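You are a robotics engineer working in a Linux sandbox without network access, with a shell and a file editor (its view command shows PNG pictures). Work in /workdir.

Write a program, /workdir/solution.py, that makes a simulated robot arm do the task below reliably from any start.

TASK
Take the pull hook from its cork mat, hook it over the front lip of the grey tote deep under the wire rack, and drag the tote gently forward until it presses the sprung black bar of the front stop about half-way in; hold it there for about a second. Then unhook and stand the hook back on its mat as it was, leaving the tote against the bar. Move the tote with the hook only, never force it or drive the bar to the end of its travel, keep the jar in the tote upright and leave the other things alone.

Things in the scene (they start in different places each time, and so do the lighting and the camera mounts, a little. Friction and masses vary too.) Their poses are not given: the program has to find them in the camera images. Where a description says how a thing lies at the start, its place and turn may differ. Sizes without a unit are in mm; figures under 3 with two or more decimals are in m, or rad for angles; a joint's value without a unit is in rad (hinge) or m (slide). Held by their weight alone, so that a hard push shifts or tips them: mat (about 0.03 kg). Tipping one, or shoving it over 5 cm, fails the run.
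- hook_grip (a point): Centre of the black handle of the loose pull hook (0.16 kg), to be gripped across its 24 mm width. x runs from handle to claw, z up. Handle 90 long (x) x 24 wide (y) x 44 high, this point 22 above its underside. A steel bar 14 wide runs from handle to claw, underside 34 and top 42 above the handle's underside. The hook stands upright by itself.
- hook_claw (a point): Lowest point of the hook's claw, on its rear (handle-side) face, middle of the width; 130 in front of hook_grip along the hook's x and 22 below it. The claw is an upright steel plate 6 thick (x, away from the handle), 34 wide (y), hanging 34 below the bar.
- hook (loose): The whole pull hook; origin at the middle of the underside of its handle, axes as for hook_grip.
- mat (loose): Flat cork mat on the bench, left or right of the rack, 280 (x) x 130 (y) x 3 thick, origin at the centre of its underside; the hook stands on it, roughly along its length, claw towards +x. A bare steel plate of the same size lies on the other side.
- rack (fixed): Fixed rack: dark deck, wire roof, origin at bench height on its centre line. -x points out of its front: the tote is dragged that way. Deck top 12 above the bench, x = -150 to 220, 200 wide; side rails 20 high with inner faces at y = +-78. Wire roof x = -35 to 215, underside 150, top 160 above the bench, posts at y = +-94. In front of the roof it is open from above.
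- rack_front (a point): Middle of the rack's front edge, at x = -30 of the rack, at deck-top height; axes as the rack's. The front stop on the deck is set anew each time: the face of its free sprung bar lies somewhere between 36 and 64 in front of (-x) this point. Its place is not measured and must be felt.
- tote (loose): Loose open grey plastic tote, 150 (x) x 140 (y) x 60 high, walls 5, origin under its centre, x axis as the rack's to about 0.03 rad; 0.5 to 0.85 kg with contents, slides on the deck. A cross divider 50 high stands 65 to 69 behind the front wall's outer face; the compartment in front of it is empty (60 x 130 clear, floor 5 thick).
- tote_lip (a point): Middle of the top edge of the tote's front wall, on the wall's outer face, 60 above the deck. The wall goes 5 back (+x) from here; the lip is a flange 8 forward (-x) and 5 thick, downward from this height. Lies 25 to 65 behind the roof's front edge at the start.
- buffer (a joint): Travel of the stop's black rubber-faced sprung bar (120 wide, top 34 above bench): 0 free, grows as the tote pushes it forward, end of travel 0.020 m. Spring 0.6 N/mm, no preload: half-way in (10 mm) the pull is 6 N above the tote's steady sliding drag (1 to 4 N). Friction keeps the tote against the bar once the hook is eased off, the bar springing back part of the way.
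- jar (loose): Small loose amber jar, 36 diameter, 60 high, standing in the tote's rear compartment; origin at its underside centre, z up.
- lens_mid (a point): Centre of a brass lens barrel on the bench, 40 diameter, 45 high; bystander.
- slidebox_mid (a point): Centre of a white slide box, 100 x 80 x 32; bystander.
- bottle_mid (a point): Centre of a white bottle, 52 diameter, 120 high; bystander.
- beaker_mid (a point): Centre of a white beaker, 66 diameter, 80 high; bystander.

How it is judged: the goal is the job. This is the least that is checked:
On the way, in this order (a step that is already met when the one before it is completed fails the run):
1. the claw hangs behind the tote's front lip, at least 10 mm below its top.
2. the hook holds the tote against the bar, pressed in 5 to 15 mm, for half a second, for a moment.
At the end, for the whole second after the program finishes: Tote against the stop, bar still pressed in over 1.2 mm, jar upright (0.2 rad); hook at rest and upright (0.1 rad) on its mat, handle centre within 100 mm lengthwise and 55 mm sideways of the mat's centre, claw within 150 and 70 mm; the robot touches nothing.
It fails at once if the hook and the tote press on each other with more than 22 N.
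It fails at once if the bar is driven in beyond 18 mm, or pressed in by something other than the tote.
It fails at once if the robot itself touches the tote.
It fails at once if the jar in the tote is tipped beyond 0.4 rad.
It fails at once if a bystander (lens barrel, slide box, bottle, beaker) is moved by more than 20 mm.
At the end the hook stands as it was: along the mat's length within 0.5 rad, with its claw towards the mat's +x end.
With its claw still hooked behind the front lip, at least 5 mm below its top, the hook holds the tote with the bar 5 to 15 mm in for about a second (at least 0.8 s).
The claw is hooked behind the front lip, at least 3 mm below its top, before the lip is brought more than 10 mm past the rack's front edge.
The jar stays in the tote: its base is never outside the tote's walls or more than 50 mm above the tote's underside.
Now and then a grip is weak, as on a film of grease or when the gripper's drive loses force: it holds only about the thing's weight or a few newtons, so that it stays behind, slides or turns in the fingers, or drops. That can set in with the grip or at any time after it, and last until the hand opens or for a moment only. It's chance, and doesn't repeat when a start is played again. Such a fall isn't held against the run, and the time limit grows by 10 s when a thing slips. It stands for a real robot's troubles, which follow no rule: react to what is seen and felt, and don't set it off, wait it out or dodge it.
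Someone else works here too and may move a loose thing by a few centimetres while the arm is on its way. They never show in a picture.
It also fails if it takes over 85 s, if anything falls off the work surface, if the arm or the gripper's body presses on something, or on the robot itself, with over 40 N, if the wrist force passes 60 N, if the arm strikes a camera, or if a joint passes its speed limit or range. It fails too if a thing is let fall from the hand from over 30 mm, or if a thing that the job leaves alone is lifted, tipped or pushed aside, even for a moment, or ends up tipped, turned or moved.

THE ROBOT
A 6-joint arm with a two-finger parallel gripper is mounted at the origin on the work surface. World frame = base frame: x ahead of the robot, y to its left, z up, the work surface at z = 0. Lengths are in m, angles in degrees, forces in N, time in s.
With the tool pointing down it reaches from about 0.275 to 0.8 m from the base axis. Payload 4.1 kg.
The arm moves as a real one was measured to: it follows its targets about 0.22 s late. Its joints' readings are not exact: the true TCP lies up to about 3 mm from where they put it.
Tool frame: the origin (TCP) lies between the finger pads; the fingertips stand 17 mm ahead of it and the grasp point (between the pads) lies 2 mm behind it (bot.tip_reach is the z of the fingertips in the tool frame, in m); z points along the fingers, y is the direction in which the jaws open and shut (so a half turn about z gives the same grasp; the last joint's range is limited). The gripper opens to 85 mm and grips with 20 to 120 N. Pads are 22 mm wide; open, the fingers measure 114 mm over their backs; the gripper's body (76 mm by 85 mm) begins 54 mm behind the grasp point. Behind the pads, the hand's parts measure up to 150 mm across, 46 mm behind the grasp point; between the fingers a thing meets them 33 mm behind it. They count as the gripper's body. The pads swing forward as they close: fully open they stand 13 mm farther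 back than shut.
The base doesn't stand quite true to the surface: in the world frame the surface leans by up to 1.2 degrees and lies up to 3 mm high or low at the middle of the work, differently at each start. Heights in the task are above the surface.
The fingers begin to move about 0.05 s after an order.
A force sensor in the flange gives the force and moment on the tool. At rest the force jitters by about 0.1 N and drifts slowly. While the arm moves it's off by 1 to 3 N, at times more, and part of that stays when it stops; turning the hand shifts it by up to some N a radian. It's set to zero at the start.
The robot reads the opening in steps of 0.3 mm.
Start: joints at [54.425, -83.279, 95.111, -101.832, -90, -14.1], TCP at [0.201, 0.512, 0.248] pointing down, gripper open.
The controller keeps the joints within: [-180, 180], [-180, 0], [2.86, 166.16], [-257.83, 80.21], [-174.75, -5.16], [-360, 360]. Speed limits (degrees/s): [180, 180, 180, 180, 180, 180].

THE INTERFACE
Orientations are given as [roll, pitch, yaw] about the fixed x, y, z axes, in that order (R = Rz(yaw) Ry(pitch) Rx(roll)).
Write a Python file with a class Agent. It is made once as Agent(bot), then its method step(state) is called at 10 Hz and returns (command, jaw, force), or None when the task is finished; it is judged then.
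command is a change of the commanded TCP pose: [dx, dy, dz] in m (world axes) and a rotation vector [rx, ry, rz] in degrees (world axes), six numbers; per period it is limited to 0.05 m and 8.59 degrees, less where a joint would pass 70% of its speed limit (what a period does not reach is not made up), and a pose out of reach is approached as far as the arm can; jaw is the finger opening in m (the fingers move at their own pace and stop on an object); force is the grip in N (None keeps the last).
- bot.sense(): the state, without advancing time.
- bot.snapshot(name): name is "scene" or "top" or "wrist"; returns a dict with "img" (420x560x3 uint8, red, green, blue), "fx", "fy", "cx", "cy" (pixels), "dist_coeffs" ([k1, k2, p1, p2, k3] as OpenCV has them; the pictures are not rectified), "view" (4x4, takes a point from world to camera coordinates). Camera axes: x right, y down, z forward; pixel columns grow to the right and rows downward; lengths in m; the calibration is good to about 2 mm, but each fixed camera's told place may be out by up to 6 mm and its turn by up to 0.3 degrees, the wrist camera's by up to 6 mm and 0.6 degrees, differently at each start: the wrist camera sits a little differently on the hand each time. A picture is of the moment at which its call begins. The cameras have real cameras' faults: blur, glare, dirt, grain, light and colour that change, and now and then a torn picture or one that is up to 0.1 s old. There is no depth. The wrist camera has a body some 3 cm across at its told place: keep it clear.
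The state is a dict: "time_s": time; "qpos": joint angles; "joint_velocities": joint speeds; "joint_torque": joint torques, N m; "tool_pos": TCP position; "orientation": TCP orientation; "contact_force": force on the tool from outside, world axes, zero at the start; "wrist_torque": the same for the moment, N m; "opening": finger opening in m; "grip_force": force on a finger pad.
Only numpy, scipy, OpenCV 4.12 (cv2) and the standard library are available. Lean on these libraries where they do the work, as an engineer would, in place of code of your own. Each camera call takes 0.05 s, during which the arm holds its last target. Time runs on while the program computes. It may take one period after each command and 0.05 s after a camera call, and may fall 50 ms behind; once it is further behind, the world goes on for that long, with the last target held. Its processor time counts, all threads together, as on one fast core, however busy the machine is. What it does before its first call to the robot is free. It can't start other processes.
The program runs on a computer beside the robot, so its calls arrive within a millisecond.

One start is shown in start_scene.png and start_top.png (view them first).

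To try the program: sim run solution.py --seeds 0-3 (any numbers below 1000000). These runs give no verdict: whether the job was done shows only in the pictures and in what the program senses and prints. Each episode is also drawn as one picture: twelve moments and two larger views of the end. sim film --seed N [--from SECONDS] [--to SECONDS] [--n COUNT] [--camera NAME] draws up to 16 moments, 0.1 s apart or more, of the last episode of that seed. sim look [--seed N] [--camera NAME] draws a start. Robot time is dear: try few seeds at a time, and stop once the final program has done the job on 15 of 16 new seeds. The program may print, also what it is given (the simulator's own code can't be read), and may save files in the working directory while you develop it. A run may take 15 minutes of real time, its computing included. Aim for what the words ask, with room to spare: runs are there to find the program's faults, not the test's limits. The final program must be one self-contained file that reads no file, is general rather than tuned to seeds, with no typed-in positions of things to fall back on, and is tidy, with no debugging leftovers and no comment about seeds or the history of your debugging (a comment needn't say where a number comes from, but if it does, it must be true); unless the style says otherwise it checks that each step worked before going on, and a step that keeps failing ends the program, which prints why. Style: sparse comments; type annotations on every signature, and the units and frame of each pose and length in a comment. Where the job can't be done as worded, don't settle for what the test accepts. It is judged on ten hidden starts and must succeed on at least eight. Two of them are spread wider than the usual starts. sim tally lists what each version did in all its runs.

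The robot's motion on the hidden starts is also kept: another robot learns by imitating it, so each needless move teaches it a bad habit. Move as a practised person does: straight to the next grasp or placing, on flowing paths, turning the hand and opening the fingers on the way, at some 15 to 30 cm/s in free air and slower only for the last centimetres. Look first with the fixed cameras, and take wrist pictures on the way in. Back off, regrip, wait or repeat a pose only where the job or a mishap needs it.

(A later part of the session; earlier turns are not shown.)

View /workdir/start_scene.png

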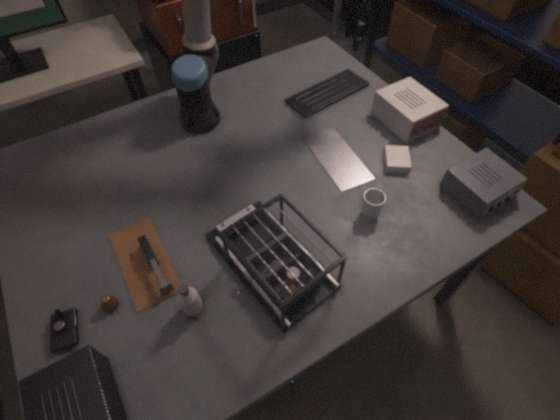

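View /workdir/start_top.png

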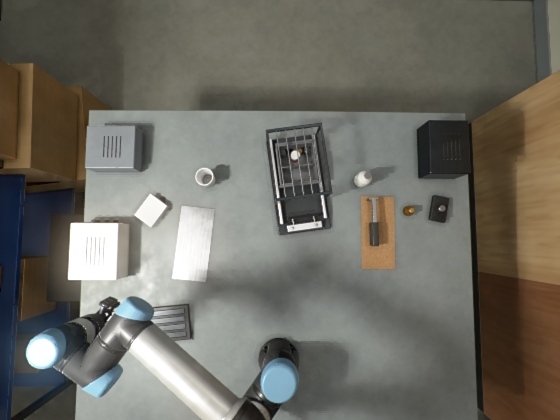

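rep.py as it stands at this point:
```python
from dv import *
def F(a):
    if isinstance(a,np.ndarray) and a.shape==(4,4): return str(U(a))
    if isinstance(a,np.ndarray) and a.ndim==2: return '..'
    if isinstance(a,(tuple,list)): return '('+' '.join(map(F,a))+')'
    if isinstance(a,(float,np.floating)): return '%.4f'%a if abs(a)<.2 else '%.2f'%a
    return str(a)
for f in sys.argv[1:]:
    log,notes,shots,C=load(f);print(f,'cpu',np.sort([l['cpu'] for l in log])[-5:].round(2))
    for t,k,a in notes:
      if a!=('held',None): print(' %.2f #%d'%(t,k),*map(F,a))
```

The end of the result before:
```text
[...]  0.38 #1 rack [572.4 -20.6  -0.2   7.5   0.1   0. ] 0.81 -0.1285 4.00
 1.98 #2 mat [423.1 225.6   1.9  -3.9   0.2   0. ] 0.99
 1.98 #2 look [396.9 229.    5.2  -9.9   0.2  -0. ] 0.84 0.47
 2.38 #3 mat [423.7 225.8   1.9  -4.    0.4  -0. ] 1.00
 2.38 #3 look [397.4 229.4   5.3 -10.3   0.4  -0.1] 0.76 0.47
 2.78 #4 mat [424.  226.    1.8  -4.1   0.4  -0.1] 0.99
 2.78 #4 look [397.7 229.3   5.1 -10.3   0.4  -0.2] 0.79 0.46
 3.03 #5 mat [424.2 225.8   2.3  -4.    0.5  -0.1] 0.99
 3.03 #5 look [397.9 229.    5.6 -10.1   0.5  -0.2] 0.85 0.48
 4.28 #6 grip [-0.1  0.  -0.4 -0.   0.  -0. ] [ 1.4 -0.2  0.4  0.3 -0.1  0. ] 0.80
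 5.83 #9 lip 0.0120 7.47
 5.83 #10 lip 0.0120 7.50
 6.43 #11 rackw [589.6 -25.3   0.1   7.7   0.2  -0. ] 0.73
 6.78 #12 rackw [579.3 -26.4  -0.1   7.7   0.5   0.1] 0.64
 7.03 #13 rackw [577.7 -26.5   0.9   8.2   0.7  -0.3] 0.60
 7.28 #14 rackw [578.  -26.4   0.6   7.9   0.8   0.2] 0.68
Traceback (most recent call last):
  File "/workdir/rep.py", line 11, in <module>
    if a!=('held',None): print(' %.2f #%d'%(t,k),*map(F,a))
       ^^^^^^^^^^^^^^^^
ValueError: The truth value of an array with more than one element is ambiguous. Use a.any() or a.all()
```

```bash
cd /workdir; sed -i "s/if a!=('held',None): print/if a[1] is not None: print/" rep.py; python3 rep.py data/r_*
```

View /workdir/pics/film_24_3.png

```text
data/r_18615_127077.pkl cpu [0.19 0.2  0.23 0.25 0.34]
 0.00 #0 cal [-1.8 -4.2 -1.1  0.1 -0.  -0. ] 0.78
 0.00 #1 survey [418.8 232.8   0.   -4.2   0.    0. ] [392.  236.4   3.  -10.3   0.    0. ] 0.85
 0.38 #1 rack [572.4 -20.6  -0.2   7.5   0.1   0. ] 0.81 -0.1285 4.00
 1.98 #2 mat [423.1 225.6   1.9  -3.9   0.2   0. ] 0.99
 1.98 #2 look [396.9 229.    5.2  -9.9   0.2  -0. ] 0.84 0.47
 2.38 #3 mat [423.7 225.8   1.9  -4.    0.4  -0. ] 1.00
 2.38 #3 look [397.4 229.4   5.3 -10.3   0.4  -0.1] 0.76 0.47
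 2.78 #4 mat [424.  226.    1.8  -4.1   0.4  -0.1] 0.99
 2.78 #4 look [397.7 229.3   5.1 -10.3   0.4  -0.2] 0.79 0.46
 3.03 #5 mat [424.2 225.8   2.3  -4.    0.5  -0.1] 0.99
 3.03 #5 look [397.9 229.    5.6 -10.1   0.5  -0.2] 0.85 0.48
 4.28 #6 grip [-0.1  0.  -0.4 -0.   0.  -0. ] [ 1.4 -0.2  0.4  0.3 -0.1  0. ] 0.80
 5.83 #9 lip 0.0120 7.47
 5.83 #10 lip 0.0120 7.50
 6.43 #11 rackw [589.6 -25.3   0.1   7.7   0.2  -0. ] 0.73
 6.78 #12 rackw [579.3 -26.4  -0.1   7.7   0.5   0.1] 0.64
 7.03 #13 rackw [577.7 -26.5   0.9   8.2   0.7  -0.3] 0.60
 7.28 #14 rackw [578.  -26.4   0.6   7.9   0.8   0.2] 0.68
 11.73 #25 held [ 4.3  0.1 -0.5  0.   0.5 -0. ]
 11.78 #26 held [ 4.8  0.1 -0.4  0.   0.6 -0. ]
 14.78 #28 look [377.6 -53.5  13.9   7.8 -13.1  -0.1] 0.83 0.68
 15.28 #29 look [377.6 -53.2  13.7   7.7 -13.1   0.1] 0.84 0.67
 15.62 #30 look [378.2 -53.   13.6   7.5 -13.1   0.1] 0.88 0.66
 16.87 #31 grip [  5.5   0.   -2.7   0.  -11.4  -0. ] [  6.7   0.7  -3.    0.1 -11.3  -0. ] 0.86
 20.12 #38 felt [] 0.0795 0.0795 7.58
 23.82 #44 mat [523.8 218.7   1.5  -4.1   0.6  -0.1] 0.53
 24.17 #45 mat [483.1 221.7   1.9  -4.1   0.6  -0.1] 0.49
 26.87 #47 mat [393.7 227.8   2.7  -4.    0.6  -0.1] 0.53
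 26.87 #47 look [397.1 229.6   5.6 -10.7   0.5  -0.2] 0.74 0.44
data/r_18617_126744.pkl cpu [0.26 0.28 0.31 0.33 0.44]
 0.00 #0 cal [-3.7  0.4  1.8  0.1 -0.  -0. ] 0.76
 0.00 #1 survey [456.7 438.7   0.   -5.9   0.    0. ] [398.6 450.2   3.  -11.9  -0.   -0. ] 0.94
 0.41 #1 rack [636.3  76.2   0.3  -7.4   0.    0. ] 0.84 -0.1200 3.84
 1.61 #2 mat [449.5 434.8   6.4  -5.7  -0.1   0. ] 1.00
 1.61 #2 look [392.2 445.4   9.6 -12.3  -0.1   0.1] 0.87 0.46
 2.02 #3 mat [449.4 435.6   6.8  -5.7   0.1   0.1] 1.00
 2.02 #3 look [391.7 445.6  10.2 -11.8   0.1   0.1] 0.92 0.54
 2.38 #4 mat [450.3 436.1   5.9  -5.8   0.1   0.2] 1.00
 2.38 #4 look [392.  445.8   9.5 -11.7   0.1   0.2] 0.89 0.58
 2.62 #5 mat [450.6 436.3   6.   -5.7   0.1   0.2] 1.00
 2.62 #5 look [392.  446.    9.7 -11.7   0.1   0.2] 0.84 0.60
 3.88 #6 grip [-0.1 -0.  -0.5 -0.   0.  -0. ] [ 0.2  0.8 -0.7 -0.4  0.1 -0. ] 0.55
 3.92 #7 grip [-0.1  0.  -0.4 -0.   0.   0. ] [ 0.2  0.8 -0.7 -0.4  0.1 -0. ] 0.53
 3.98 #8 grip [-0.1  0.  -0.4 -0.   0.  -0. ] [ 0.2  0.8 -0.7 -0.4  0.1 -0. ] 0.53
 6.88 #10 mat [450.2 436.1   6.3  -5.7   0.2   0.2] 1.00
 6.88 #10 look [391.6 444.4  10.6 -11.6   0.2   0.2] 0.93 0.58
 7.36 #11 mat [450.4 436.1   5.8  -5.8   0.2   0.2] 1.00
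 7.36 #11 look [391.6 444.5  10.4 -11.6   0.2   0.2] 0.89 0.58
 7.70 #12 mat [422.6 439.1   6.   -5.8   0.2   0.2] 0.50
 7.70 #12 look [391.9 444.7   9.7 -11.7   0.2   0.2] 0.85 0.60
 8.95 #13 grip [-0.1 -0.  -0.5 -0.   0.   0. ] [ 0.3  0.6 -0.7 -0.4  0.1 -0. ] 0.54
 9.00 #14 grip [-0.1  0.  -0.5 -0.   0.  -0. ] [ 0.3  0.7 -0.6 -0.4  0.1 -0. ] 0.55
 9.05 #15 grip [-0.1  0.  -0.4 -0.   0.  -0. ] [ 0.3  0.6 -0.7 -0.4  0.1 -0. ] 0.53
 12.11 #17 mat [450.3 436.1   6.3  -5.7   0.3   0.2] 0.98
 12.11 #17 look [391.4 443.4  10.7 -11.6   0.3   0.2] 0.92 0.58
 12.59 #18 mat [450.4 436.1   6.   -5.7   0.3   0.3] 0.99
 12.59 #18 look [391.4 443.4  10.4 -11.6   0.3   0.2] 0.91 0.59
 12.95 #19 mat [422.7 439.1   6.   -5.7   0.2   0.3] 0.50
 12.95 #19 look [391.7 443.6   9.9 -11.7   0.3   0.2] 0.84 0.61
 14.28 #20 grip [-0.1 -0.  -0.5 -0.   0.   0. ] [ 0.3  0.6 -0.7 -0.3  0.1 -0. ] 0.54
 14.32 #21 grip [-0.1 -0.  -0.5 -0.   0.  -0. ] [ 0.3  0.6 -0.7 -0.3  0.1 -0. ] 0.53
 14.38 #22 grip [-0.1  0.  -0.5 -0.   0.  -0. ] [ 0.4  0.6 -0.6 -0.4  0.1 -0. ] 0.57
 16.18 #26 lip 0.0050 6.10
 16.18 #27 lip 0.0050 6.07
 16.77 #28 rackw [629.1  76.9   2.4  -7.3   0.2  -0.3] 0.71
 17.12 #29 rackw [629.4  77.2   2.1  -7.1   0.2   0.1] 0.68
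 17.38 #30 rackw [630.6  76.9   2.4  -7.4  -0.1   0.5] 0.70
 17.62 #31 rackw [630.4  77.    2.8  -7.3  -0.2   0.6] 0.72
 22.88 #44 felt .. 0.0710 0.0706 6.81
 27.48 #52 mat [451.2 436.4   5.2  -5.6   0.2   0.3] 0.97
 27.82 #53 mat [450.7 436.    6.3  -5.5   0.2   0.3] 0.99
 30.52 #55 mat [465.5 434.8   6.1  -5.7   0.2   0.3] 0.59
 30.52 #55 look [392.7 446.3   9.4 -11.5   0.3   0.2] 0.74 0.60
data/r_18617_126888.pkl cpu [0.12 0.14 0.16 0.16 0.42]
 0.00 #0 cal [ 1.6 -0.1  4.3  0.1 -0.  -0. ] 0.77
 0.00 #1 survey [538.7 259.1   0.    1.4   0.    0. ] [481.3 287.3   3.    3.6   0.    0. ] 0.96
 0.41 #1 rack [673.9   5.2  -1.   -7.4   0.   -0.1] 0.89 -0.1220 4.00
 2.01 #2 mat [537.7 257.5   2.3   2.3   0.3  -0.2] 0.99
 2.01 #2 look [480.5 284.5   5.5   4.7   0.3  -0.2] 0.91 0.55
 2.36 #3 mat [538.4 257.3   1.7   2.2   0.5  -0.2] 1.00
 2.36 #3 look [480.9 284.4   5.2   4.8   0.5  -0.2] 0.95 0.54
 2.71 #4 mat [539.2 257.5   1.2   2.2   0.7  -0.3] 0.99
 2.71 #4 look [481.1 284.3   5.5   4.9   0.7  -0.2] 0.86 0.56
 2.96 #5 mat [520.1 256.7   1.3   2.2   0.7  -0.3] 0.52
 2.96 #5 look [481.8 284.4   5.2   4.8   0.7  -0.2] 0.80 0.56
 4.21 #6 grip [-0.2  0.  -0.4  0.   0.  -0. ] [ 0.3  0.1  0.   0.2 -0.   0. ] 0.94
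 5.76 #9 lip 0.0230 8.02
 5.76 #10 lip 0.0230 8.00
 6.36 #11 rackw [676.6   3.6   1.4  -7.    0.1   0. ] 0.80
 6.71 #12 rackw [676.4   3.5   1.3  -7.    0.4   0.5] 0.66
 6.96 #13 rackw [676.1   3.4   1.5  -7.    0.5   0.8] 0.60
 7.21 #14 rackw [676.4   3.6   0.9  -6.7   0.5   0.6] 0.66
 12.56 #27 felt .. 0.0730 0.0706 8.14
 16.81 #34 mat [628.4 260.9   0.1   2.1   0.7  -0.3] 0.53
 17.16 #35 mat [633.3 261.    0.2   2.1   0.8  -0.3] 0.56
 19.76 #37 mat [515.2 256.6   1.5   2.1   0.7  -0.3] 0.52
 19.76 #37 look [482.2 275.5   5.3   4.3   0.7  -0.2] 0.83 0.57
data/r_18617_126953.pkl cpu [0.11 0.11 0.19 0.23 0.44]
 0.00 #0 cal [ 1.2  0.  -2.4  0.  -0.  -0. ] 0.73
 0.00 #1 survey [ 377.3 -336.6    0.    -4.     0.     0. ] [ 457.6 -320.2    3.  -166.1   -0.    -0. ] 0.84
 0.42 #1 rack [636.5 -66.8   0.1   1.3  -0.1   0.1] 0.81 -0.1340 4.00
 3.62 #2 mat [ 377.4 -334.9   -6.4   -3.8   -0.3    0. ] 0.93
 3.62 #2 look [ 457.3 -315.3   -2.8 -164.4    0.3    0.1] 0.87 0.50
 4.06 #3 mat [ 377.5 -335.    -6.3   -3.6   -0.5   -0.1] 0.85
 4.06 #3 look [ 457.6 -315.6   -2.5 -164.6    0.4    0.2] 0.80 0.53
 4.47 #4 mat [ 377.  -334.6   -6.7   -3.7   -0.8   -0.1] 0.76
 4.47 #4 look [ 457.8 -316.2   -2.2 -165.     0.7    0.3] 0.72 0.51
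 4.72 #5 mat [ 376.7 -334.5   -6.6   -3.7   -1.    -0.1] 0.81
 4.72 #5 look [ 457.6 -316.1   -1.8 -165.1    0.9    0.4] 0.80 0.48
 5.97 #6 grip [ 0.1  0.  -0.4 -0.  -0.   0. ] [-0.2  0.1 -0.  -0.  -0.1  0. ] 0.90
 9.27 #12 lip 0.0220 6.03
 9.27 #13 lip 0.0210 6.07
 9.87 #14 rackw [639.6 -60.8  -1.9   1.7  -0.3   0.1] 0.65
 10.22 #15 rackw [638.1 -61.1  -1.5   1.4  -0.7   0.7] 0.66
 10.47 #16 rackw [637.2 -61.3  -1.1   1.4  -0.8   0.7] 0.67
 10.72 #17 rackw [637.1 -61.4  -0.3   1.4  -1.2   1.1] 0.70
 16.57 #32 felt .. 0.0850 0.0858 9.14
 21.82 #41 mat [ 293.2 -330.    -9.    -3.6   -1.    -0.1] 0.54
 22.17 #42 mat [ 293.1 -329.7   -9.    -3.6   -1.    -0.1] 0.55
 24.87 #44 mat [ 341.  -332.6   -7.9   -3.7   -1.1   -0.1] 0.45
 24.87 #44 look [ 437.4 -319.3   -2.2 -177.     1.     0.2] 0.80 0.47
```

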